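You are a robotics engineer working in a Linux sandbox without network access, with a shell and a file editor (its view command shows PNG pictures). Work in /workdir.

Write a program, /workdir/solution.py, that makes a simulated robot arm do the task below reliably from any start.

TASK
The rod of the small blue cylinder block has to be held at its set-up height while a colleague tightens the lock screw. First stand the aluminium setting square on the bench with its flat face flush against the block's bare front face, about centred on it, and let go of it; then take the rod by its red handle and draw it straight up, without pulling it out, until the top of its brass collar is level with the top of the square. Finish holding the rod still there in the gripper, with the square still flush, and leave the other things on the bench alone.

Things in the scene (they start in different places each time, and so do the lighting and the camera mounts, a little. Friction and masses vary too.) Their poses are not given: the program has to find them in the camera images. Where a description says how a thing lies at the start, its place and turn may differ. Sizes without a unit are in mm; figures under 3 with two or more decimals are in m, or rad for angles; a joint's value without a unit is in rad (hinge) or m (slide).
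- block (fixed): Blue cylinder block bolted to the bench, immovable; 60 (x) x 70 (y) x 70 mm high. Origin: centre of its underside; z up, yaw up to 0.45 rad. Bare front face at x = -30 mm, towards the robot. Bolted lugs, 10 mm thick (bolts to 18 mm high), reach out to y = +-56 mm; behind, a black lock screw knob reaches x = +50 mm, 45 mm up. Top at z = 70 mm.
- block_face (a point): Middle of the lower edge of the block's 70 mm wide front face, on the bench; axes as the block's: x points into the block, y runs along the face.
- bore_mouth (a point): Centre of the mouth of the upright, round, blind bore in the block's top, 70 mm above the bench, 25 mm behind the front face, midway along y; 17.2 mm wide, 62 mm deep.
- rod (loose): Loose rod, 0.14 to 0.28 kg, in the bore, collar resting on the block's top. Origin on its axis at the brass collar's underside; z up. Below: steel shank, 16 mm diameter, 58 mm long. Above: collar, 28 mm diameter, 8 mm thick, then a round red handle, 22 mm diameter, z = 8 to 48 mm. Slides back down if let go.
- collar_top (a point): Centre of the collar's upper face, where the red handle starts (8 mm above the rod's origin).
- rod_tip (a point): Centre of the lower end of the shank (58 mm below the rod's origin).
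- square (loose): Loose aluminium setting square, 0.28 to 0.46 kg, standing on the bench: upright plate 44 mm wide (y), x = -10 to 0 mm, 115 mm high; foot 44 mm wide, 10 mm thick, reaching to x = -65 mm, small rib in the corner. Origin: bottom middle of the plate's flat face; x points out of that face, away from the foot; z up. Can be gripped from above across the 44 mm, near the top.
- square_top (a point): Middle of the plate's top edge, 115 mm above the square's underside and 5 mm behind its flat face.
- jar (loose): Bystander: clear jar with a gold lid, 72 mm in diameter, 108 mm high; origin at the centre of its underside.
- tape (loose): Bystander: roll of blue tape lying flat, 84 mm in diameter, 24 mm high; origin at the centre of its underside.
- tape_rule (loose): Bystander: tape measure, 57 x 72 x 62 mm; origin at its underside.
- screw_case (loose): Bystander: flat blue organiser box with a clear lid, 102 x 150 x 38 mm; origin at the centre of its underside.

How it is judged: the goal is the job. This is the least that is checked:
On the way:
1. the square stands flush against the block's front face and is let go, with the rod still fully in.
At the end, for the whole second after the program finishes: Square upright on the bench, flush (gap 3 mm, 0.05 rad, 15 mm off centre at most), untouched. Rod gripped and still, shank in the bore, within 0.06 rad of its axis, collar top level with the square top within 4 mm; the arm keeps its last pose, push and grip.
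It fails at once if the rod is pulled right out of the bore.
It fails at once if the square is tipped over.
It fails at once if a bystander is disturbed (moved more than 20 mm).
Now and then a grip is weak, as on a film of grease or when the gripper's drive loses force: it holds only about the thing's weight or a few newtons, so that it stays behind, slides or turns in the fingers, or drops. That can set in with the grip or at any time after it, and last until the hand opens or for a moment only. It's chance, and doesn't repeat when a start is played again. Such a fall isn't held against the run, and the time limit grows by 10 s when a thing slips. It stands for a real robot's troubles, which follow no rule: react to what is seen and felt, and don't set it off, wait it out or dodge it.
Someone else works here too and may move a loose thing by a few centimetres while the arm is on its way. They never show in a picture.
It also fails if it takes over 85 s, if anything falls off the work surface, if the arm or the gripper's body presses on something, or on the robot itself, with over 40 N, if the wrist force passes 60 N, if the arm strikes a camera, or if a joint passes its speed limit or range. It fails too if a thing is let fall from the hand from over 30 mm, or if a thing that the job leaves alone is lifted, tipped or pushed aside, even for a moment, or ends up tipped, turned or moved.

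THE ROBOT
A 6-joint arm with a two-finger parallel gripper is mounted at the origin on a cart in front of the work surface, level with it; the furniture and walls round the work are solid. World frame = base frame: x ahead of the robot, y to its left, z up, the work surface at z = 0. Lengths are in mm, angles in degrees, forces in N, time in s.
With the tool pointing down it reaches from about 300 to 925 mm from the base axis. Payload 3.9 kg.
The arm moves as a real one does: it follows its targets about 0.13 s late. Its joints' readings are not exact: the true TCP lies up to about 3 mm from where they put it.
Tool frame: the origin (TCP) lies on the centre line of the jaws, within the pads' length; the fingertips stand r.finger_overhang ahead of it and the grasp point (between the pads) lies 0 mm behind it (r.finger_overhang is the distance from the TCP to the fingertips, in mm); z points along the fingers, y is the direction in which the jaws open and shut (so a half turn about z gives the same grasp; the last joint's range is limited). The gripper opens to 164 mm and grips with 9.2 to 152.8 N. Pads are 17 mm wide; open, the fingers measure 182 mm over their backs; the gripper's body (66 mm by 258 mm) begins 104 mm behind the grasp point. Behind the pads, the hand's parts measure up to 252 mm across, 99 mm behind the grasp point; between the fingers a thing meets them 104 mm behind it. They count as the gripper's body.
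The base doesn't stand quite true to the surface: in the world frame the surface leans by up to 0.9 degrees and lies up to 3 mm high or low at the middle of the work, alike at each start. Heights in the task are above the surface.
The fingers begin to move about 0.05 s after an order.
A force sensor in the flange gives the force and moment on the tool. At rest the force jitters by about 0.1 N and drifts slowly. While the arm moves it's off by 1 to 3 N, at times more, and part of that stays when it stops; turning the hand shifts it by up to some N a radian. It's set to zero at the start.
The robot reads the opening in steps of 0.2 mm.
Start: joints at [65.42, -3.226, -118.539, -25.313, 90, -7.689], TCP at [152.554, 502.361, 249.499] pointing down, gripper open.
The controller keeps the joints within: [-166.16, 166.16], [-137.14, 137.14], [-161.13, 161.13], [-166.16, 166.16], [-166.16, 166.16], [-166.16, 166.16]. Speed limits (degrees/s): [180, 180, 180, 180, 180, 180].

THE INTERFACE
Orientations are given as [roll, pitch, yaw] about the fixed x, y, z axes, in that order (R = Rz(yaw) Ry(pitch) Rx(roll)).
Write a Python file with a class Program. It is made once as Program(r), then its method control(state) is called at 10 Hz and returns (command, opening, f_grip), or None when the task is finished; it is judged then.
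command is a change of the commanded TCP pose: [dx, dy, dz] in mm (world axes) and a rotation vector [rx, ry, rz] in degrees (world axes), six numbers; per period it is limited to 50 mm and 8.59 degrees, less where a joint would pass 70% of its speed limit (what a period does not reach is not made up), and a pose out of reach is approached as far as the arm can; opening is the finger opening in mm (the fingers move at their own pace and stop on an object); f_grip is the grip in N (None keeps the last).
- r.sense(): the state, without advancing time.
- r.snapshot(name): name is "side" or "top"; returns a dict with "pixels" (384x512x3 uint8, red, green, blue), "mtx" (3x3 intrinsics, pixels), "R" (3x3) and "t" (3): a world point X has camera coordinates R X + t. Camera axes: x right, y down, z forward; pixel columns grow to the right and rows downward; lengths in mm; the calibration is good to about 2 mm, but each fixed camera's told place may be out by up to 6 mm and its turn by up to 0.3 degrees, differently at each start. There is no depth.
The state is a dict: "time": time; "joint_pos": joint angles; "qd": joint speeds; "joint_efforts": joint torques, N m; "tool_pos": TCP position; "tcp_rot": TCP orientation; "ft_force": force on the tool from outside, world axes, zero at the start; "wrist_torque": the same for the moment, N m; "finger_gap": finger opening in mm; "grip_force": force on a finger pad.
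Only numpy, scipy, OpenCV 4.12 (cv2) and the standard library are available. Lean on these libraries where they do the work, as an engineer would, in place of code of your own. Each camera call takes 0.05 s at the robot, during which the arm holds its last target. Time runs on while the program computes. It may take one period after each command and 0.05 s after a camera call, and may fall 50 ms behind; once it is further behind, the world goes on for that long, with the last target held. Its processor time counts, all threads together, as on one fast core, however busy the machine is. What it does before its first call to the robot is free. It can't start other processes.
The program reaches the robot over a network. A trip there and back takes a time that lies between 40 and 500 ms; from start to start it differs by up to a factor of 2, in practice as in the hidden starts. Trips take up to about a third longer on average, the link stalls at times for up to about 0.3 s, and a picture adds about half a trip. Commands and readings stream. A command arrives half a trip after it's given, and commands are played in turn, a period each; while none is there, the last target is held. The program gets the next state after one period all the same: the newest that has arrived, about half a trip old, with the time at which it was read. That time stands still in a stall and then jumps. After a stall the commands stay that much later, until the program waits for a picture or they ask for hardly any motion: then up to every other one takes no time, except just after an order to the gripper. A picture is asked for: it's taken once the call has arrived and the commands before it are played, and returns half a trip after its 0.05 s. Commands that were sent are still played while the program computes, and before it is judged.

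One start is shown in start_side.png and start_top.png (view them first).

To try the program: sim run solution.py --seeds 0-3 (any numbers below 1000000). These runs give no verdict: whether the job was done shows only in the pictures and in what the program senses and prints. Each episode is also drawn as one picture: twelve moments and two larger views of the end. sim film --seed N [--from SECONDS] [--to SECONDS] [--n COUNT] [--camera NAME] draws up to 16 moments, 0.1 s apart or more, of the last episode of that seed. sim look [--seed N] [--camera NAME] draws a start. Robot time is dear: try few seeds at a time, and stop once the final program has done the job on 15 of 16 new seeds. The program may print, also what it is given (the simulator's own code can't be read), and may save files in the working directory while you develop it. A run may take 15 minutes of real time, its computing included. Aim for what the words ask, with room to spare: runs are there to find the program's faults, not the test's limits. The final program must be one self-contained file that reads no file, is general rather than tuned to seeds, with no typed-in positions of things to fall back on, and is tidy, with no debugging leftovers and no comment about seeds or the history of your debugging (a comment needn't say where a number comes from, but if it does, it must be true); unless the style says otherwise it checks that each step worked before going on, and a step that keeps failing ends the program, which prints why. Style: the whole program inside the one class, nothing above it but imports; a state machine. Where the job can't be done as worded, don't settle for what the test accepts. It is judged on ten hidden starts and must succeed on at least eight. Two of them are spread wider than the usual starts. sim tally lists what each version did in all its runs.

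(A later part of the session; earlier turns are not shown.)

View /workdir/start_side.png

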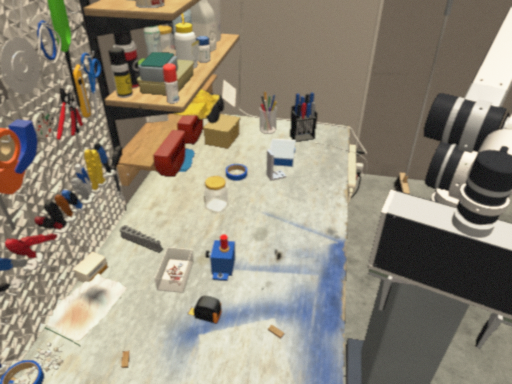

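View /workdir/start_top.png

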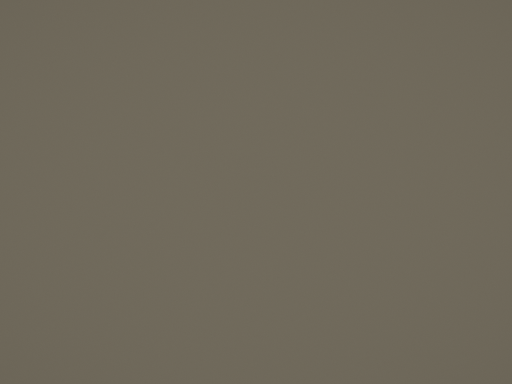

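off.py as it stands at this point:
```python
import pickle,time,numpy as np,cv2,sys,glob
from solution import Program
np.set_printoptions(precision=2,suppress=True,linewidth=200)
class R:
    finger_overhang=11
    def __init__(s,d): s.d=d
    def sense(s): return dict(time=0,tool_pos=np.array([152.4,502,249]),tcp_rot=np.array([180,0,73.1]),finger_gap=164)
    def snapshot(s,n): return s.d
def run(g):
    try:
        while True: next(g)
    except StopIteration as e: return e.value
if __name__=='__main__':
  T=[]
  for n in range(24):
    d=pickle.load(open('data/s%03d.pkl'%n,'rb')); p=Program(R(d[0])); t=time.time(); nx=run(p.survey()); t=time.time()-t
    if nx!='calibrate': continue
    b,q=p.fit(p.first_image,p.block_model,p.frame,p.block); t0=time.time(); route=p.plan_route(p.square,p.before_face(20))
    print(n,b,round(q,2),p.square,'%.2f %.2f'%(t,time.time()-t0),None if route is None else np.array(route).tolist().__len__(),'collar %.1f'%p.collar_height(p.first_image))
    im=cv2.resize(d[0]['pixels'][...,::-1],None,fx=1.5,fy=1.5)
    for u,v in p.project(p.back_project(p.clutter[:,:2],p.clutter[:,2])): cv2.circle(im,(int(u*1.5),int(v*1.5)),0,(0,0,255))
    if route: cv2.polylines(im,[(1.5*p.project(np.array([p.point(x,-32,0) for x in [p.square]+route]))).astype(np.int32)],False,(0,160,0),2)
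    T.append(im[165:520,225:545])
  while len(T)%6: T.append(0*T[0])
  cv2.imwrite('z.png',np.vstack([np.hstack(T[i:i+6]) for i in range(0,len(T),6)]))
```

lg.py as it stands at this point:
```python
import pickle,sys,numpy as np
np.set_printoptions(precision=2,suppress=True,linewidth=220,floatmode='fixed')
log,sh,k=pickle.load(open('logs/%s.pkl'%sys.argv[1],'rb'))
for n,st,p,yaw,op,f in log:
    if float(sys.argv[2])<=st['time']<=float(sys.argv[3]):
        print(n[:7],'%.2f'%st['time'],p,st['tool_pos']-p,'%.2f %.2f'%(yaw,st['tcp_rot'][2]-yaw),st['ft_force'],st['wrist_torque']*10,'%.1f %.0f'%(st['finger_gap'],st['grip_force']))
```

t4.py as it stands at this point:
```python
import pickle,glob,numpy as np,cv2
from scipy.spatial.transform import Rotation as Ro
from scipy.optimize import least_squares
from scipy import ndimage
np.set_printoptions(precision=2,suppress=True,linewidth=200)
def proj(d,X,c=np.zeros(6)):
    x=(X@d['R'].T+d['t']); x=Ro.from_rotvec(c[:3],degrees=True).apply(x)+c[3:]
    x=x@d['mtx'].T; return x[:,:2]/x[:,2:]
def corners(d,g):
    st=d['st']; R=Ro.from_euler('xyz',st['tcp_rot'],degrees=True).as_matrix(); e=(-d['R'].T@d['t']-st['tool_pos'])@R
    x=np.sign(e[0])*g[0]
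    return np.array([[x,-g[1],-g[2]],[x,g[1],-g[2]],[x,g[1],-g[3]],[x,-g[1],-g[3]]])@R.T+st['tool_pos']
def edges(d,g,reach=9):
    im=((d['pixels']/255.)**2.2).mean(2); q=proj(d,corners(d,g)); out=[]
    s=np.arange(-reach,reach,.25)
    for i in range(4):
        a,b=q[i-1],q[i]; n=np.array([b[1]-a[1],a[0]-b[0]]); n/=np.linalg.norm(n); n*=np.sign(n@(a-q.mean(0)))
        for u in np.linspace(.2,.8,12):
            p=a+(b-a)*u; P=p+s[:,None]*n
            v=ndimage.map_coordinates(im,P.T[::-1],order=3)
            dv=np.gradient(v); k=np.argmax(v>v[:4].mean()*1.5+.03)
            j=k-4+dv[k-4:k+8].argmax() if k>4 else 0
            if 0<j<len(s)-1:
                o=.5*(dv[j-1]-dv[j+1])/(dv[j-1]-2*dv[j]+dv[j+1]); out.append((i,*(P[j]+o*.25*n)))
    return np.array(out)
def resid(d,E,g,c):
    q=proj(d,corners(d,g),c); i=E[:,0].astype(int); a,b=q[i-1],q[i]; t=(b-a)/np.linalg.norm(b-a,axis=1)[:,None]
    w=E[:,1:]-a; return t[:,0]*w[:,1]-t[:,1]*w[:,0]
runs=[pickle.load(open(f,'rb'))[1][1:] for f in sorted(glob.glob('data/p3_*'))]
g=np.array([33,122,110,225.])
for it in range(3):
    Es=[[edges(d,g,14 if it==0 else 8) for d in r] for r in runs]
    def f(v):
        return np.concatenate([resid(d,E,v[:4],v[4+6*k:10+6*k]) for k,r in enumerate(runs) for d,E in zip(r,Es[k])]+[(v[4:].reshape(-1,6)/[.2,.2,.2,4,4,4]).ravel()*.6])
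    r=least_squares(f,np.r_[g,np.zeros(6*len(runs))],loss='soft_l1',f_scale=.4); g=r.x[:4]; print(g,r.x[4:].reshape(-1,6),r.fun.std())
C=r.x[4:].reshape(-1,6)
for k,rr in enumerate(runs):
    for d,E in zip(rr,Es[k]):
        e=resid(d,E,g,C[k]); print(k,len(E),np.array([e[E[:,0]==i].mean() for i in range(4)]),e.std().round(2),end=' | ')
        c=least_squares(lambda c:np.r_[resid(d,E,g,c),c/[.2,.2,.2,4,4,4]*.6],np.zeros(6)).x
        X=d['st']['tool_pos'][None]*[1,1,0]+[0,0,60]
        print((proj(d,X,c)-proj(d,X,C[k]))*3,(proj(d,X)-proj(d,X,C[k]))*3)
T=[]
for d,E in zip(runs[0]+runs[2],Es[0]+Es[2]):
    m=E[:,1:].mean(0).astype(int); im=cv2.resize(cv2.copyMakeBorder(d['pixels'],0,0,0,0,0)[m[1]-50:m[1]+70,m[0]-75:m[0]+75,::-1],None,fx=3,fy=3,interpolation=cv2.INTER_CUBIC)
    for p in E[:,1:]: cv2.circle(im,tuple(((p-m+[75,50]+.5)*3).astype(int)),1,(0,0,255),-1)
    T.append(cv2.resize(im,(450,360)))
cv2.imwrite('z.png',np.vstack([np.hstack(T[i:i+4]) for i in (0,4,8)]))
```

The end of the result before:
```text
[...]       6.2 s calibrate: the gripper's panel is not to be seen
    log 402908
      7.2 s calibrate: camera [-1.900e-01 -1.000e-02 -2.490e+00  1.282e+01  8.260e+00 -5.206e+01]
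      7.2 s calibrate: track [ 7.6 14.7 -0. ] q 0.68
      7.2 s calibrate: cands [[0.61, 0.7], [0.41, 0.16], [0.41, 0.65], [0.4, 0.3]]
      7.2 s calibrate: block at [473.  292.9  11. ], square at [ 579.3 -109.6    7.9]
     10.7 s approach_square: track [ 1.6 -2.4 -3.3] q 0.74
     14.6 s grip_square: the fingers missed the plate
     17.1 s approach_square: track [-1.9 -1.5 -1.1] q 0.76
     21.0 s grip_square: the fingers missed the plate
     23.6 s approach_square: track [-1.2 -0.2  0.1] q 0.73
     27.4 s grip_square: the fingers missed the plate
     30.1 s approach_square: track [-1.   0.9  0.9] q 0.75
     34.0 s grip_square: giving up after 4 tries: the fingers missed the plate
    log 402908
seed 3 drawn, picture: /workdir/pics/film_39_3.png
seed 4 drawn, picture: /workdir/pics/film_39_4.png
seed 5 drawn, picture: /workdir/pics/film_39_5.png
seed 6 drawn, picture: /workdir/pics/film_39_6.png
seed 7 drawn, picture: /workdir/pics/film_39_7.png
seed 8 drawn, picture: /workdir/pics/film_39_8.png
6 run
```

```bash
cd /workdir; cat > t6.py <<'E'
from off import *
T=[]
for key in ['382786','377874','402908','376609']:
    log,sh,k=pickle.load(open('logs/%s.pkl'%key,'rb'))
    for name,st,d in [x for x in sh if x[0]=='calibrate'][:3:2]:
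        p=Program(R(d)); p.mtx,p.cam_rot,p.cam_shift=d['mtx'],d['R'],d['t']; p.now=st
        rot,o=p.tool_frame(); x,y,lo,hi=p.PANEL
        q=p.project(np.array([(x,-y,-lo),(x,y,-lo),(x,y,-hi),(x,-y,-hi)])@rot.T+o); m=q.mean(0).astype(int)
        im=cv2.resize(d['pixels'][m[1]-50:m[1]+50,m[0]-60:m[0]+60,::-1],None,fx=4,fy=4,interpolation=cv2.INTER_CUBIC)
        for u in q: cv2.circle(im,tuple(((u-m+[60,50]+.5)*4).astype(int)),2,(0,0,255),-1)
        T.append(im); print(key,st['tool_pos'],st['tcp_rot'])
T.append(T[0]*0)
cv2.imwrite('z.png',np.vstack([np.hstack(T[i:i+4]) for i in (0,4)]))
E
python3 t6.py; python3 lg.py 382786 32 38
```

View /workdir/z.png

```text
382786 [560.08 -99.34 180.53] [179.99  -0.07  60.02]
382786 [560.19 -99.65 180.46] [179.99  -0.07  75.98]
377874 [560.   -56.48 180.49] [179.99  -0.06  60.03]
377874 [560.18 -56.71 180.52] [179.99  -0.07  75.99]
402908 [554.09 -48.19 180.56] [179.99  -0.07  60.02]
402908 [554.27 -48.44 180.57] [179.97  -0.07  68.01]
376609 [559.91 189.03 180.5 ] [179.99  -0.06  60.02]
grip_ro 32.02 [606.66  86.54 141.96] [-0.06  0.08  4.64] -22.80 0.01 [ 1.33  6.23 -0.12] [ 1.62 -0.60 -0.64] 64.0 0
grip_ro 32.12 [606.67  86.57 137.28] [-0.03  0.05  9.32] -22.80 0.01 [ 1.30  5.78 -0.07] [ 1.55 -0.56 -0.52] 64.0 0
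grip_ro 32.23 [606.67  86.60 131.04] [-0.01  0.00 15.61] -22.80 0.01 [ 1.42  5.91 -0.20] [ 1.67 -0.56 -0.60] 64.0 0
grip_ro 32.33 [606.67  86.64 123.24] [-0.04 -0.07 23.27] -22.80 0.01 [ 1.36  6.31 -0.27] [ 1.78 -0.56 -0.63] 62.3 0
grip_ro 32.43 [606.68  86.67 117.00] [ 0.51 -0.11 28.75] -22.80 0.00 [1.79 5.88 0.45] [ 1.73 -0.97 -0.73] 49.9 0
grip_ro 32.52 [606.68  86.69 112.32] [ 0.79 -0.11 31.52] -22.80 0.01 [1.33 6.26 0.14] [ 1.78 -0.74 -0.53] 46.7 0
grip_ro 32.62 [606.68  86.71 109.20] [ 0.48 -0.11 29.96] -22.80 0.01 [1.24 6.27 1.19] [ 1.65 -0.40 -0.64] 46.0 0
grip_ro 32.72 [606.68  86.72 107.64] [ 0.32 -0.16 26.19] -22.80 0.00 [2.35 6.15 1.01] [ 1.68 -0.57 -0.77] 46.0 0
grip_ro 32.83 [606.68  86.72 107.64] [ 0.14 -0.14 18.51] -22.80 0.01 [1.49 6.47 0.51] [ 1.70 -0.68 -0.78] 46.0 0
grip_ro 32.93 [606.68  86.72 107.64] [-0.07 -0.15 11.27] -22.80 0.01 [ 1.41  5.22 -0.35] [ 1.53 -0.61 -0.51] 46.0 0
grip_ro 33.01 [606.68  86.72 107.64] [-0.06 -0.18  7.34] -22.80 0.01 [ 1.66  5.76 -0.29] [ 1.70 -0.67 -0.72] 46.0 0
grip_ro 33.12 [606.68  86.72 107.64] [-0.05 -0.16  2.93] -22.80 0.01 [1.57 6.20 0.08] [ 1.64 -0.66 -0.63] 46.0 0
grip_ro 33.22 [606.68  86.72 107.64] [ 0.02 -0.17  1.00] -22.80 0.00 [ 1.59  6.10 -0.28] [ 1.67 -0.68 -0.65] 44.9 0
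grip_ro 33.33 [606.68  86.72 107.64] [ 0.06 -0.19  0.23] -22.80 0.00 [1.89 6.22 0.13] [ 1.67 -0.58 -0.62] 35.8 0
grip_ro 33.43 [606.68  86.72 107.64] [ 0.12 -0.15  0.15] -22.80 0.01 [1.72 6.14 0.01] [ 1.64 -0.69 -0.78] 34.3 0
grip_ro 33.52 [606.68  86.72 107.64] [ 0.07 -0.13  0.09] -22.80 0.01 [2.20 5.99 0.36] [ 1.70 -0.79 -0.60] 34.1 0
grip_ro 33.63 [606.68  86.72 107.64] [ 0.09 -0.17  0.09] -22.80 0.01 [1.80 5.87 0.28] [ 1.69 -0.73 -0.50] 34.1 0
grip_ro 33.73 [606.68  86.72 107.64] [ 0.06 -0.15  0.05] -22.80 0.01 [1.70 5.60 0.09] [ 1.58 -0.66 -0.60] 34.1 0
grip_ro 33.83 [606.68  86.72 107.64] [ 0.03 -0.13 -0.01] -22.80 -0.00 [1.78 5.85 0.16] [ 1.65 -0.67 -0.61] 34.1 0
grip_ro 33.89 [606.68  86.72 107.64] [ 0.01 -0.10 -0.02] -22.80 -0.00 [2.11 6.02 0.15] [ 1.60 -0.62 -0.75] 34.1 0
grip_ro 34.02 [606.68  86.72 107.64] [-0.03  0.02 -0.02] -22.80 0.01 [2.06 5.79 0.15] [ 1.69 -0.74 -0.61] 34.1 0
grip_ro 34.12 [606.68  86.72 107.64] [0.00 0.04 0.00] -22.80 0.01 [1.97 6.06 0.30] [ 1.61 -0.82 -0.54] 32.3 0
grip_ro 34.23 [606.68  86.72 107.64] [0.26 0.84 0.22] -22.80 0.02 [ 3.73 10.46  1.94] [13.11 -5.91 -0.70] 21.9 10
grip_ro 34.33 [606.68  86.72 107.64] [0.26 0.99 0.23] -22.80 0.03 [3.17 8.59 0.17] [ 9.68 -4.73 -0.70] 21.9 10
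grip_ro 34.41 [606.68  86.72 107.64] [0.26 0.98 0.22] -22.80 0.03 [2.88 8.34 0.16] [ 9.47 -4.83 -0.78] 21.9 10
grip_ro 34.53 [606.68  86.72 107.64] [0.25 1.02 0.23] -22.80 0.04 [3.29 8.79 1.01] [10.05 -5.12 -0.73] 21.9 10
grip_ro 34.63 [606.72  86.80 107.64] [0.16 0.94 0.19] -22.80 0.04 [3.56 8.94 2.10] [10.78 -5.82 -0.67] 21.9 10
grip_ro 34.73 [606.75  86.89 107.64] [0.15 0.84 0.25] -22.80 0.03 [3.66 9.12 2.82] [11.27 -6.33 -0.70] 21.9 10
grip_ro 34.83 [606.75  86.89 107.64] [0.12 0.81 0.18] -22.80 0.03 [4.00 9.49 3.21] [11.95 -6.83 -0.73] 21.9 10
grip_ro 34.93 [606.75  86.89 107.64] [0.09 0.87 0.21] -22.80 0.04 [3.99 9.23 4.17] [11.43 -7.03 -0.75] 21.9 10
grip_ro 35.03 [606.75  86.89 107.64] [0.08 0.90 0.19] -22.80 0.04 [4.35 9.21 4.86] [11.29 -7.36 -0.77] 21.9 10
grip_ro 35.13 [606.75  86.89 107.64] [0.04 0.93 0.17] -22.80 0.05 [4.02 9.04 4.92] [10.49 -7.23 -0.78] 21.9 10
grip_ro 35.22 [606.75  86.89 107.64] [0.03 0.96 0.16] -22.80 0.04 [4.03 8.94 4.85] [ 9.76 -7.24 -0.70] 21.9 10
grip_ro 35.32 [606.75  86.89 107.64] [-0.01  0.98  0.10] -22.80 0.04 [4.05 8.66 5.18] [ 9.89 -7.35 -0.62] 21.9 10
grip_ro 35.42 [606.75  86.89 107.64] [0.02 0.99 0.16] -22.80 0.04 [4.19 8.80 5.30] [10.00 -7.39 -0.70] 21.9 10
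grip_ro 35.52 [606.75  86.89 107.64] [0.01 0.99 0.14] -22.80 0.04 [4.22 8.67 5.25] [ 9.85 -7.39 -0.64] 21.9 10
grip_ro 35.63 [606.80  86.99 107.64] [-0.04  0.87  0.14] -22.80 0.03 [4.14 9.01 5.52] [ 9.87 -7.46 -0.75] 21.9 10
grip_ro 35.73 [606.84  87.09 107.64] [-0.09  0.77  0.13] -22.80 0.04 [4.11 8.60 5.23] [ 9.95 -7.30 -0.66] 21.9 10
grip_ro 35.83 [606.84  87.09 107.64] [-0.06  0.76  0.17] -22.80 0.03 [4.14 9.04 5.43] [ 9.86 -7.27 -0.70] 21.9 10
grip_ro 35.90 [606.84  87.09 107.64] [-0.11  0.79  0.12] -22.80 0.04 [4.01 8.69 5.47] [ 9.93 -7.35 -0.63] 21.9 10
grip_ro 36.02 [606.84  87.09 107.64] [-0.10  0.80  0.12] -22.80 0.04 [3.99 8.83 5.21] [10.00 -7.35 -0.72] 21.9 10
grip_ro 36.12 [606.84  87.09 107.64] [-0.08  0.77  0.14] -22.80 0.03 [4.00 8.58 5.03] [ 9.35 -7.14 -0.63] 21.9 10
grip_ro 36.23 [606.84  87.09 107.64] [-0.11  0.80  0.14] -22.80 0.03 [4.09 8.49 5.82] [ 9.08 -7.45 -0.60] 21.9 10
grip_ro 36.33 [606.84  87.09 107.64] [-0.14  0.84  0.11] -22.80 0.03 [4.29 8.50 5.50] [ 8.94 -7.50 -0.68] 21.9 10
grip_ro 36.42 [606.84  87.09 107.64] [-0.10  0.85  0.14] -22.80 0.03 [4.23 8.22 5.41] [ 8.79 -7.56 -0.57] 21.9 10
grip_ro 36.53 [606.84  87.09 107.64] [-0.13  0.83  0.09] -22.80 0.03 [4.06 8.52 5.76] [ 8.80 -7.54 -0.56] 21.9 10
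grip_ro 36.62 [606.88  87.18 107.64] [-0.16  0.76  0.10] -22.80 0.03 [3.91 8.50 5.57] [ 8.85 -7.54 -0.54] 21.9 10
grip_ro 36.73 [606.92  87.27 107.64] [-0.22  0.67  0.10] -22.80 0.03 [4.25 8.29 5.41] [ 8.98 -7.49 -0.57] 21.9 10
grip_ro 36.83 [606.92  87.27 107.64] [-0.19  0.65  0.14] -22.80 0.03 [4.43 8.60 5.46] [ 8.87 -7.58 -0.59] 21.9 10
grip_ro 36.92 [606.92  87.27 107.64] [-0.19  0.62  0.12] -22.80 0.03 [4.37 8.66 5.47] [ 8.78 -7.54 -0.66] 21.9 10
grip_ro 37.02 [606.92  87.27 107.64] [-0.19  0.65  0.11] -22.80 0.03 [4.34 8.56 5.32] [ 8.87 -7.51 -0.65] 21.9 10
grip_ro 37.12 [606.92  87.27 107.64] [-0.18  0.64  0.16] -22.80 0.03 [4.27 8.07 5.49] [ 8.51 -7.44 -0.68] 21.9 10
grip_ro 37.23 [606.92  87.27 107.64] [-0.23  0.72  0.09] -22.80 0.03 [4.53 8.15 5.55] [ 7.90 -7.52 -0.64] 21.9 10
grip_ro 37.27 [606.92  87.27 107.64] [-0.20  0.70  0.13] -22.80 0.03 [4.25 8.18 5.77] [ 8.00 -7.55 -0.48] 21.9 10
grip_ro 37.27 [606.92  87.27 107.64] [-0.20  0.70  0.13] -22.80 0.03 [4.25 8.18 5.77] [ 8.00 -7.55 -0.48] 21.9 10
grip_ro 37.52 [606.92  87.27 107.64] [-0.24  0.74  0.09] -22.80 0.03 [4.30 8.29 5.72] [ 7.95 -7.73 -0.41] 21.9 10
grip_ro 37.62 [606.95  87.36 107.64] [-0.25  0.66  0.11] -22.80 0.03 [4.65 8.01 5.76] [ 7.95 -7.77 -0.61] 21.9 10
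grip_ro 37.73 [606.99  87.45 107.64] [-0.27  0.55  0.13] -22.80 0.03 [4.20 8.27 5.58] [ 7.86 -7.76 -0.60] 21.9 10
grip_ro 37.82 [606.99  87.45 107.64] [-0.33  0.52  0.07] -22.80 0.02 [4.52 8.01 5.69] [ 7.87 -7.79 -0.59] 21.9 10
grip_ro 37.92 [606.99  87.45 107.64] [-0.29  0.57  0.12] -22.80 0.03 [4.25 8.22 5.51] [ 7.88 -7.78 -0.70] 21.9 10
```

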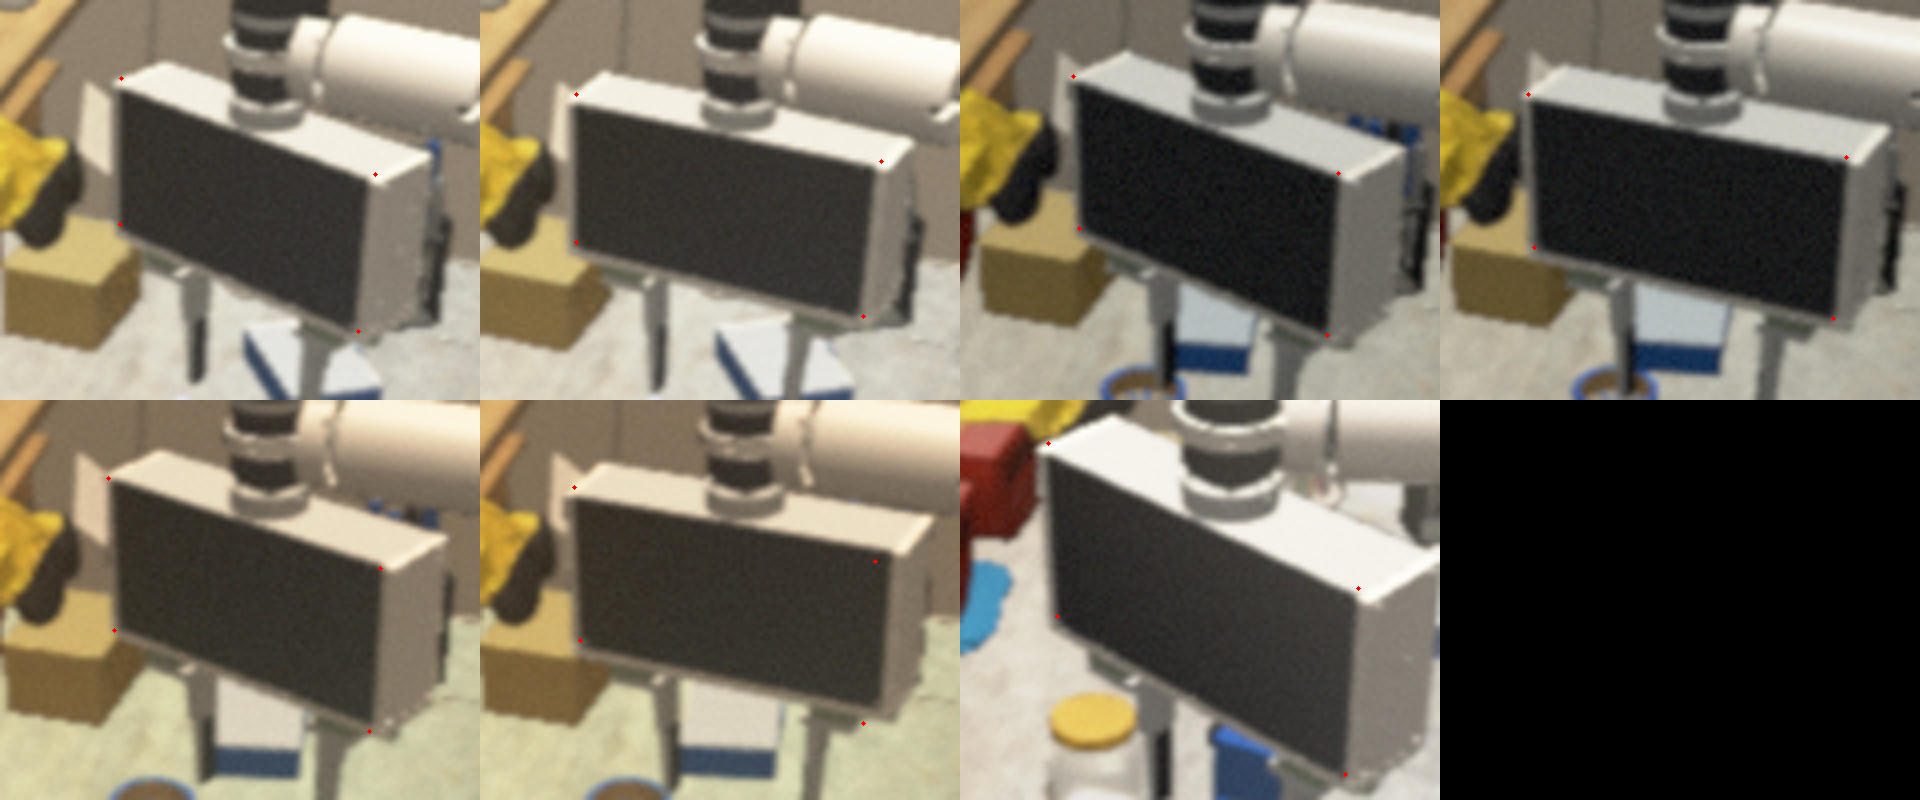

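```bash
cd /workdir; python3 - <<'E'
t=open('t4.py').read()
a=t.index("            v=ndimage.map"); b=t.index("    return np.array(out)")
t=t[:a]+'''            v=ndimage.map_coordinates(im,P.T[::-1]); dk=v[:15].mean(); v=v-dk
            ok=(v[:-10]>.3*dk+.012)&(v[:-10]>.57*v[10:])
            if ok.any(): out.append((i,*P[ok.argmax()]))
'''+t[b:]
t=t.replace("s=np.arange(-reach,reach,.25)","s=np.arange(-reach,reach,.1)").replace("g=np.array([33,122,110,225.])","""for f in sorted(glob.glob('logs/*')):
    log,sh,k=pickle.load(open(f,'rb')); rr=[dict(d,st=st) for n,st,d in sh if n=='calibrate' and not ('402908' in f and st['time']>5.5)]
    if rr: runs.append(rr)
g=np.array([32.4,121.2,119.9,243])""").replace("14 if it==0 else 8","9").replace("range(3):","range(1):").replace("*.6]","*.3]")
t=t[:t.index("T=[]")]
open('t4.py','w').write(t)
E
python3 t4.py
cat > t7.py <<'E'
from off import *
T=[]
for f in sorted(glob.glob('logs/*')):
    log,sh,k=pickle.load(open(f,'rb'))
    S=[x for x in sh if x[0]=='check_rod'][::2]
    if not S: continue
    p=Program(R(sh[0][2])); p.__dict__.update(k); p.first_image=p.linear(sh[0][2]['pixels']); p.background=p.first_image
    model=lambda h:(lambda eye:p.cylinder('shank',(0,0),8,(70-h,-8))+p.cylinder('collar',(0,0),14,(-8,0))+p.cylinder('handle',(0,0),11,(0,40)))
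    out=[]
    for name,st,d in sh[:1]+S:
        p.now=st; im=p.linear(d['pixels']); h=p.collar_height(im)
        rot,o=p.frame(p.block)
        place=lambda q:(rot,p.point(p.block,-5,q[1])+[q[0],0,0])
        hid=p.silhouette(p.hand_model,p.tool_frame(),1)
        M=model(max(h-2,78.5)); 
        import types
        q,qual=p.fit(im,M,lambda v:place(v),(0,h,0),None,hid)
        out.append('%.1f/%.1f(%.1f %.2f)'%(h,q[1],q[0],qual))
        if len(out)==2:
            m=p.project(p.point(p.block,-5,100)).astype(int); sl=np.s_[m[1]-22:m[1]+28,m[0]-18:m[0]+26]
            I=d['pixels'][sl][...,::-1]; T.append(np.vstack([cv2.resize(J,None,fx=8,fy=8,interpolation=cv2.INTER_CUBIC) for J in (I,np.where(hid[sl][...,None],I//2,I))]))
    print(f,out)
cv2.imwrite('z.png',np.hstack(T[:5]))
E
python3 t7.py
```

View /workdir/z.png

```text
[ 32.65 121.31 120.4  243.88] [[ -0.08  -0.15  -0.24  -4.79  -2.9    0.99]
 [ -0.24   0.02  -0.23  -1.8    3.08  -2.59]
 [  0.     0.23  -0.15  -2.52   1.16   3.01]
 [  0.11  -0.03  -0.06   0.64   1.11  -5.38]
 [  0.07  -0.4   -0.43   5.92   5.99  -7.11]
 [ -0.2   -0.07   0.12   1.84  -0.41  -7.13]
 [  0.08  -0.02  -0.82   0.59   6.73   0.41]
 [ -0.     0.    -0.06   0.66   0.88  -2.74]
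 [ -0.27  -0.18  -0.1   -3.     3.95  -0.24]
 [ -0.06   0.06   0.08  -0.24   0.91 -14.53]
 [ -0.06  -0.24   0.02   2.72   3.11 -10.54]] 0.29601697534816146
0 48 [ 0.01 -0.01 -0.01 -0.03] 0.1 | [[-0.34 -0.23]] [[7.71 2.04]]
0 48 [-0.04 -0.04 -0.11 -0.08] 0.09 | [[-0.42  0.11]] [[7.59 1.1 ]]
0 48 [ 0.1   0.05  0.01 -0.01] 0.11 | [[-0.27 -0.46]] [[7.55 0.73]]
0 48 [-0.04  0.04  0.08 -0.04] 0.09 | [[-0.17 -0.26]] [[7.7  1.49]]
0 48 [-0.11  0.06 -0.08 -0.05] 0.12 | [[-0.39 -0.38]] [[7.7  1.49]]
0 48 [-0.02 -0.01 -0.02 -0.08] 0.09 | [[-0.16 -0.54]] [[7.61 1.26]]
1 48 [0.09 0.03 0.01 0.05] 0.13 | [[-0.46 -0.47]] [[ 0.35 -9.23]]
1 48 [-0.05  0.06 -0.11 -0.04] 0.14 | [[-0.42 -0.31]] [[ 0.94 -9.04]]
1 48 [-0.    0.06 -0.28  0.02] 0.22 | [[-0.61  0.06]] [[ 1.23 -7.38]]
1 48 [-0.16  0.01  0.04 -0.01] 0.15 | [[-0.03  0.05]] [[ 0.82 -7.32]]
1 48 [-0.18  0.1  -0.04  0.03] 0.14 | [[-0.2  -0.22]] [[ 0.82 -7.32]]
1 48 [-0.04  0.   -0.03 -0.11] 0.13 | [[-0.01 -0.51]] [[ 0.87 -8.12]]
2 48 [ 0.08 -0.03  0.01 -0.01] 0.11 | [[-0.83  0.17]] [[-2.72 -0.43]]
2 48 [-0.09  0.02 -0.11 -0.04] 0.14 | [[-0.44  0.17]] [[-3.05 -0.87]]
2 48 [ 0.01  0.08 -0.09 -0.01] 0.17 | [[-0.44  0.05]] [[-2.77 -0.94]]
2 48 [-0.07 -0.   -0.   -0.  ] 0.13 | [[-0.47  0.22]] [[-2.6  -0.61]]
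2 48 [-0.15  0.14 -0.05 -0.02] 0.2 | [[0.3  0.37]] [[-2.6 -0.6]]
2 48 [-0.05 -0.04 -0.05 -0.09] 0.11 | [[-0.58 -0.2 ]] [[-2.78 -0.8 ]]
3 48 [-0.03 -0.25 -0.22  0.03] 0.51 | [[-1.05  0.95]] [[-0.14  0.74]]
4 48 [-0.08  0.1  -0.11  0.1 ] 0.3 | [[-0.24  0.17]] [[ 1.2 -6. ]]
5 48 [-0.02 -0.34 -0.2  -0.09] 0.44 | [[-0.2   0.81]] [[-0.42 -4.07]]
5 48 [-0.07 -0.65 -0.03 -0.03] 0.49 | [[-1.02  1.87]] [[-0.42 -4.07]]
5 48 [ 0.05 -0.17 -0.01  0.03] 0.37 | [[0.2  0.01]] [[-0.42 -4.07]]
5 48 [ 0.06  0.12  0.1  -0.04] 0.17 | [[ 0.71 -1.01]] [[-0.42 -4.07]]
6 48 [-0.01 -0.25 -0.64 -0.04] 0.54 | [[-2.1   1.88]] [[-0.05 -3.18]]
6 48 [ 0.   -0.12 -0.14  0.02] 0.38 | [[-1.17  1.18]] [[-0.05 -3.18]]
6 48 [-0.02  0.07  0.08  0.02] 0.3 | [[-0.94  0.39]] [[-0.05 -3.18]]
6 48 [-0.01  0.11  0.27  0.08] 0.26 | [[-0.99  0.  ]] [[-0.05 -3.18]]
7 48 [-0.02 -0.03 -0.06  0.02] 0.27 | [[-0.16  0.15]] [[-1.   -1.68]]
8 48 [-0.01 -0.01 -0.06  0.  ] 0.19 | [[ 0.12 -0.02]] [[ 6.59 -9.31]]
9 48 [ 0.   -0.27  0.05 -0.08] 0.55 | [[-0.32  0.17]] [[-1.78 -2.16]]
10 48 [-0.04 -0.09 -0.02  0.03] 0.57 | [[-1.12  0.35]] [[ 2.02 -6.08]]
logs/374848.pkl ['82.1/78.3(0.0 0.89)', '117.3/113.6(0.0 0.82)', '117.2/113.5(0.1 0.80)', '117.5/113.9(0.1 0.81)']
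logs/376609.pkl ['81.1/76.4(-0.2 0.90)', '117.9/114.3(-0.2 0.88)', '118.0/114.3(-0.2 0.88)', '118.0/114.3(-0.1 0.88)', '118.0/114.3(-0.2 0.88)']
logs/392820.pkl ['80.8/77.9(-0.1 0.88)', '116.0/113.8(-0.0 0.85)']
logs/397897.pkl ['80.2/79.0(-0.1 0.83)', '115.5/113.7(-2.4 0.69)']
logs/404773.pkl ['82.0/76.6(-0.0 0.91)', '115.1/112.9(0.2 0.91)']
```

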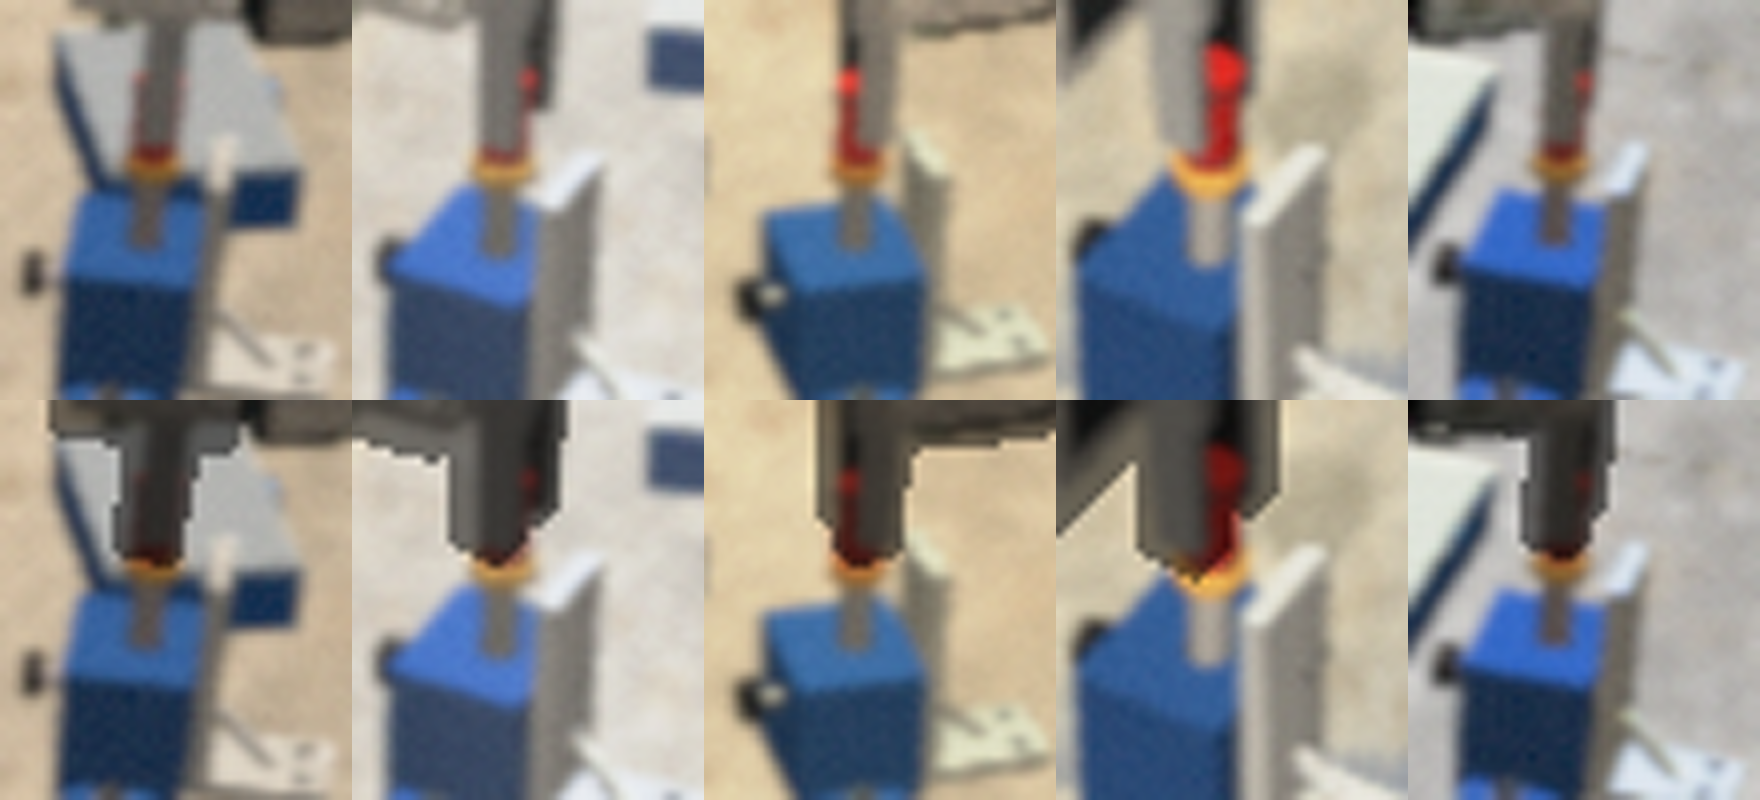

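```bash
cd /workdir; cat t4.py | sed 's/^    return np.array(out)/    return np.array(out)/' > t4b.py; cat >> t4b.py <<'E'
T=[]
for k in (3,5,6,9,10,7):
    d,E=runs[k][0],Es[k][0]; m=E[:,1:].mean(0).astype(int); im=cv2.resize(d['pixels'][m[1]-48:m[1]+48,m[0]-52:m[0]+52,::-1],None,fx=6,fy=6,interpolation=cv2.INTER_CUBIC)
    im=np.clip(im*1.5,0,255).astype(np.uint8)
    for p in E[:,1:]: cv2.circle(im,tuple(((p-m+[52,48]+.5)*6).astype(int)),1,(0,0,255),-1)
    T.append(im); print(k,resid(d,E,g,C[k]).reshape(4,-1))
cv2.imwrite('z.png',np.vstack([np.hstack(T[i:i+3]) for i in (0,3)]))
E
python3 t4b.py | tail -24
```

View /workdir/z.png

```text
3 [[-0.04  0.06  0.06  0.16 -0.04 -0.14 -0.14 -0.04  0.06 -0.14 -0.04 -0.14]
 [ 0.39 -1.51 -1.71 -1.6   0.2   0.1   0.21  0.21 -0.08  0.12  0.52  0.13]
 [-1.21 -0.31  0.09  0.2   0.3   0.3   0.3   0.11  0.21 -0.79 -0.89 -0.98]
 [-0.06 -0.15 -0.04  0.06  0.07  0.47  0.38 -0.12 -0.11 -0.01 -0.   -0.09]]
5 [[ 0.07  0.17 -0.04 -0.25  0.05  0.04 -0.07 -0.08 -0.08 -0.09  0.   -0.  ]
 [ 0.14  0.13 -0.97 -1.37 -0.08 -1.28 -1.38  0.22  0.31 -0.39  0.41  0.2 ]
 [-0.47  0.22  0.32  0.31  0.3  -0.    0.19 -0.21 -0.72 -0.93 -0.73 -0.74]
 [-0.25 -0.25 -0.05 -0.16 -0.26  0.34  0.14 -0.06 -0.06 -0.26 -0.16 -0.06]]
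6 [[-0.05 -0.12  0.11 -0.06 -0.13  0.1   0.13 -0.05 -0.22  0.01  0.04  0.07]
 [ 0.04 -0.02 -1.08 -1.54 -0.2  -0.16  0.58 -0.68  0.16 -0.7   0.14  0.38]
 [ 0.58  0.71  0.54 -0.84 -1.11 -1.08 -1.05 -1.12 -1.09 -1.06 -1.04 -1.11]
 [-0.21 -0.16 -0.22 -0.18 -0.04  0.2   0.34 -0.02 -0.18  0.06  0.   -0.06]]
9 [[ 0.31  0.01 -0.1  -0.2  -0.    0.19 -0.11 -0.02 -0.02 -0.03 -0.03  0.06]
 [ 0.72 -0.68 -0.88 -1.09 -1.09 -1.09 -0.89  0.21  0.51 -0.6   0.8   0.8 ]
 [-0.33  0.57  0.57  0.66  0.76  0.96  0.96 -0.74 -0.65 -0.75 -0.75 -0.65]
 [-0.19 -0.09  0.01 -0.08 -0.18  0.32  0.33  0.03 -0.27 -0.27 -0.26 -0.36]]
10 [[ 0.09 -0.02 -0.03  0.06 -0.05 -0.25 -0.16  0.03  0.02 -0.09 -0.1  -0.01]
 [ 0.85 -1.06 -1.16  0.93 -1.07 -0.98 -1.08  0.51  0.51  0.5   0.6   0.39]
 [-0.69 -0.59 -0.7  -0.5  -0.6  -0.51 -0.81  0.99  1.09  0.58  0.58  0.88]
 [ 0.09  0.19  0.18  0.18 -0.02  0.27  0.17 -0.03 -0.04 -0.14 -0.24 -0.25]]
7 [[ 0.12  0.12  0.32  0.12  0.02  0.12 -0.18 -0.18 -0.28  0.02 -0.18 -0.27]
 [ 0.41 -0.19 -0.98 -0.18  0.02 -0.17 -0.07  0.23  0.14  0.14  0.14  0.15]
 [-0.07  0.23 -0.06 -0.46 -0.66 -0.56 -0.05  0.15  0.25  0.35  0.16 -0.04]
 [-0.04 -0.03  0.18 -0.02 -0.11  0.49  0.2  -0.2   0.01  0.02 -0.18 -0.07]]
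```

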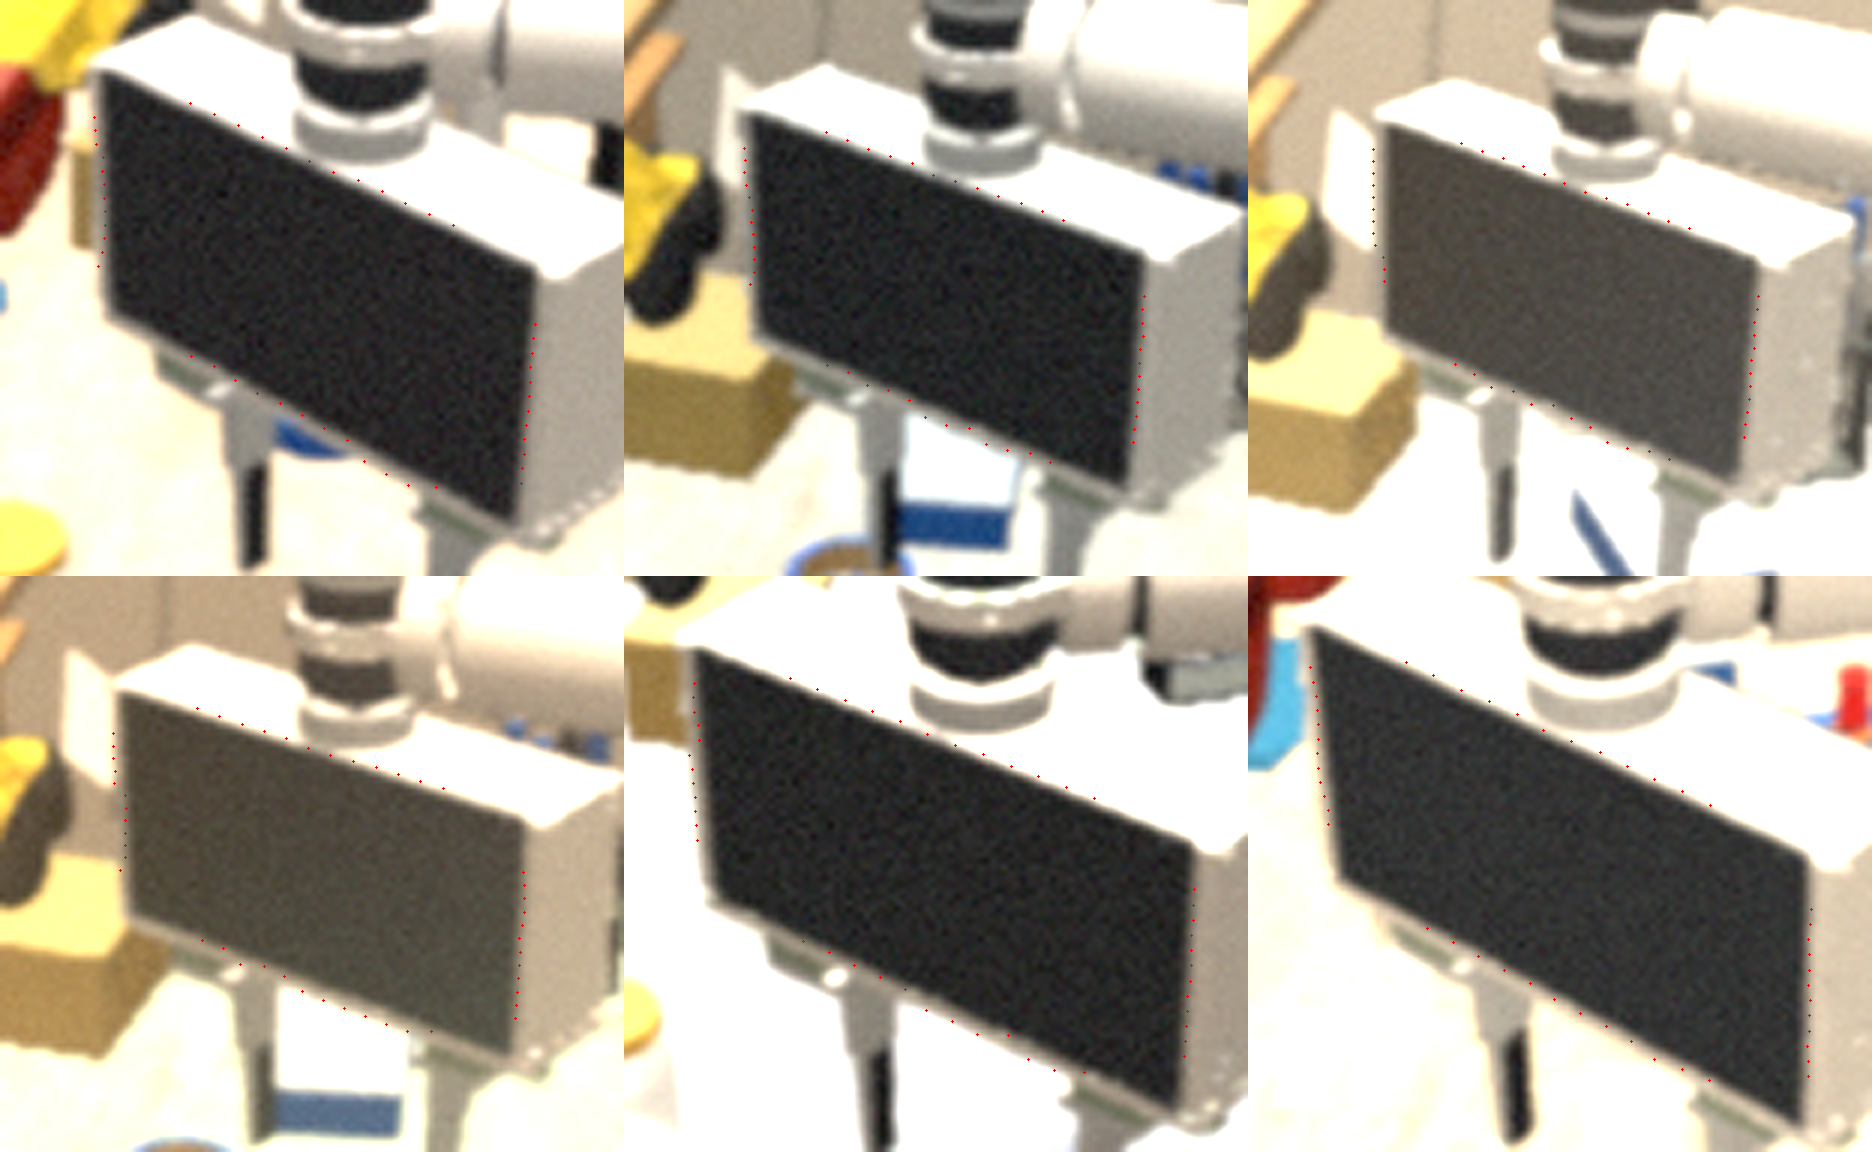

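```bash
cd /workdir; python3 - <<'E'
t=open('t4.py').read()
a=t.index("def edges"); b=t.index("def resid")
t=t[:a]+'''def edges(d,g,reach=9):
    im=((d['pixels']/255.)**2.2).mean(2); q=proj(d,corners(d,g))
    a,b=np.roll(q,1,0),q; out=(b-a)[:,::-1]*(1,-1); out/=np.hypot(*out.T)[:,None]*np.sign((out*(a-q.mean(0))).sum(1))[:,None]
    lines=np.linspace(a,b,20,axis=1)[:,4:-4,None]+np.arange(-9,9,.1)[:,None]*out[:,None,None]
    L=ndimage.map_coordinates(im,np.moveaxis(lines,-1,0)[::-1]); dark=L[...,:15].mean(-1,keepdims=True); L=L-dark
    rise=(L>.3*dark+.015).argmax(-1)
    rim=np.take_along_axis(L,np.minimum(rise+OFF,179)[...,None],-1)[...,0]
    half=np.r_[[np.percentile(rim[:3],30)]*3,np.median(rim[3])]/2
    k=(L>half[:,None,None]).argmax(-1)
    return np.array([(i,*lines[i,j,k[i,j]]) for i in range(4) for j in range(12) if k[i,j]])
OFF=22
'''+t[b:]
open('t4.py','w').write(t)
E
python3 t4.py
```

```text
[ 32.76 120.83 119.79 242.36] [[-0.06 -0.17 -0.26 -4.41 -3.62  0.52]
 [-0.26  0.03 -0.23 -1.95  1.86 -4.17]
 [-0.    0.26 -0.16 -2.96 -0.01  2.19]
 [ 0.13 -0.02 -0.16  1.08  0.38 -3.11]
 [-0.05 -0.1  -0.3   1.66  3.16 -4.26]
 [-0.06 -0.04 -0.06  2.15  1.18 -5.85]
 [-0.1  -0.02 -0.5   0.38  0.62  3.92]
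 [-0.    0.07 -0.13  0.   -0.18  0.64]
 [-0.22 -0.15 -0.13 -3.53  3.72  1.17]
 [ 0.05  0.04 -0.24  3.   -1.03 -2.1 ]
 [-0.04 -0.02 -0.32  1.06  1.35 -1.  ]] 0.729455697410195
0 48 [ 0.01 -0.07 -0.03 -0.02] 0.09 | [[-0.4  -0.03]] [[7.65 3.19]]
0 48 [-0.05 -0.02 -0.08 -0.08] 0.08 | [[-0.32 -0.  ]] [[7.64 2.19]]
0 48 [0.13 0.07 0.03 0.06] 0.09 | [[-0.28 -0.62]] [[7.72 1.74]]
0 48 [-0.    0.03  0.02 -0.03] 0.09 | [[-0.38 -0.3 ]] [[7.78 2.57]]
0 48 [-0.21  0.05 -0.08 -0.02] 0.14 | [[ 0.13 -0.52]] [[7.78 2.57]]
0 48 [-0.03 -0.01 -0.02 -0.03] 0.1 | [[-0.09 -0.51]] [[7.68 2.34]]
1 48 [ 0.06 -0.03 -0.07 -0.01] 0.12 | [[-0.85 -0.25]] [[ 0.23 -8.55]]
1 48 [-0.13  0.03 -0.05 -0.56] 0.86 | [[-0.98  0.38]] [[ 0.98 -8.31]]
1 48 [ 0.02 -0.01 -0.   -0.75] 0.93 | [[-0.42 -0.34]] [[ 1.11 -6.65]]
1 48 [-0.08  0.01 -0.07 -0.48] 0.74 | [[-0.83  0.04]] [[ 0.59 -6.57]]
1 47 [-0.11  0.08 -0.07  0.46] 0.77 | [[-0.04 -0.22]] [[ 0.59 -6.57]]
1 48 [-0.    0.07  0.    0.77] 1.13 | [[-0.52  0.86]] [[ 0.77 -7.37]]
2 48 [ 0.06 -0.02 -0.01  0.01] 0.14 | [[-0.99 -0.03]] [[-2.9   0.56]]
2 48 [-0.07  0.07 -0.12 -0.1 ] 0.13 | [[-0.47 -0.09]] [[-3.16  0.08]]
2 47 [ 0.05  0.04 -0.04 -0.37] 0.7 | [[-0.66 -0.09]] [[-2.97 -0.09]]
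2 48 [-0.08 -0.    0.03 -0.44] 0.75 | [[-1.02  0.31]] [[-2.86  0.33]]
2 48 [-0.12  0.03 -0.06  0.8 ] 1.09 | [[0.07 0.21]] [[-2.86  0.33]]
2 48 [-0.02  0.01 -0.01  0.46] 0.99 | [[-0.55  0.72]] [[-2.97  0.13]]
3 48 [-0.03  0.05 -0.04 -0.45] 0.88 | [[-0.89  0.45]] [[-1.02  2.32]]
4 48 [-0.04  0.03 -0.04 -0.48] 0.93 | [[-1.11  0.64]] [[-0.45 -5.16]]
5 48 [ 0.01 -0.   -0.02 -1.01] 1.21 | [[-1.41  0.58]] [[-1.3 -2.2]]
5 47 [-0.06 -0.08 -0.02 -0.46] 0.82 | [[-0.61  0.5 ]] [[-1.3 -2.2]]
5 47 [ 0.01  0.03 -0.05 -0.45] 0.83 | [[-0.54  0.01]] [[-1.3 -2.2]]
5 47 [ 0.01  0.03  0.06 -0.49] 0.85 | [[-0.12 -0.11]] [[-1.3 -2.2]]
6 47 [-0.01  0.06 -0.08 -0.45] 0.79 | [[-1.54  0.37]] [[ 0.28 -2.12]]
6 48 [ 0.03  0.01 -0.04 -0.41] 0.79 | [[-1.33  0.41]] [[ 0.29 -2.13]]
6 47 [-0.01 -0.01  0.1  -0.43] 0.79 | [[-1.27  0.32]] [[ 0.29 -2.12]]
6 48 [-0.01  0.    0.03 -0.94] 1.2 | [[-1.22  0.44]] [[ 0.29 -2.12]]
7 48 [0. 0. 0. 0.] 0.1 | [[-0.    0.01]] [[-1.98  0.19]]
8 48 [-0.    0.01 -0.03  0.  ] 0.15 | [[-0.   -0.01]] [[ 6.38 -7.81]]
9 48 [-0.03  0.03 -0.03 -0.87] 1.18 | [[-1.13  0.74]] [[-3.62  2.21]]
10 48 [-0.02  0.04 -0.02  0.02] 0.14 | [[-0.16 -0.02]] [[-1.54 -2.37]]
```

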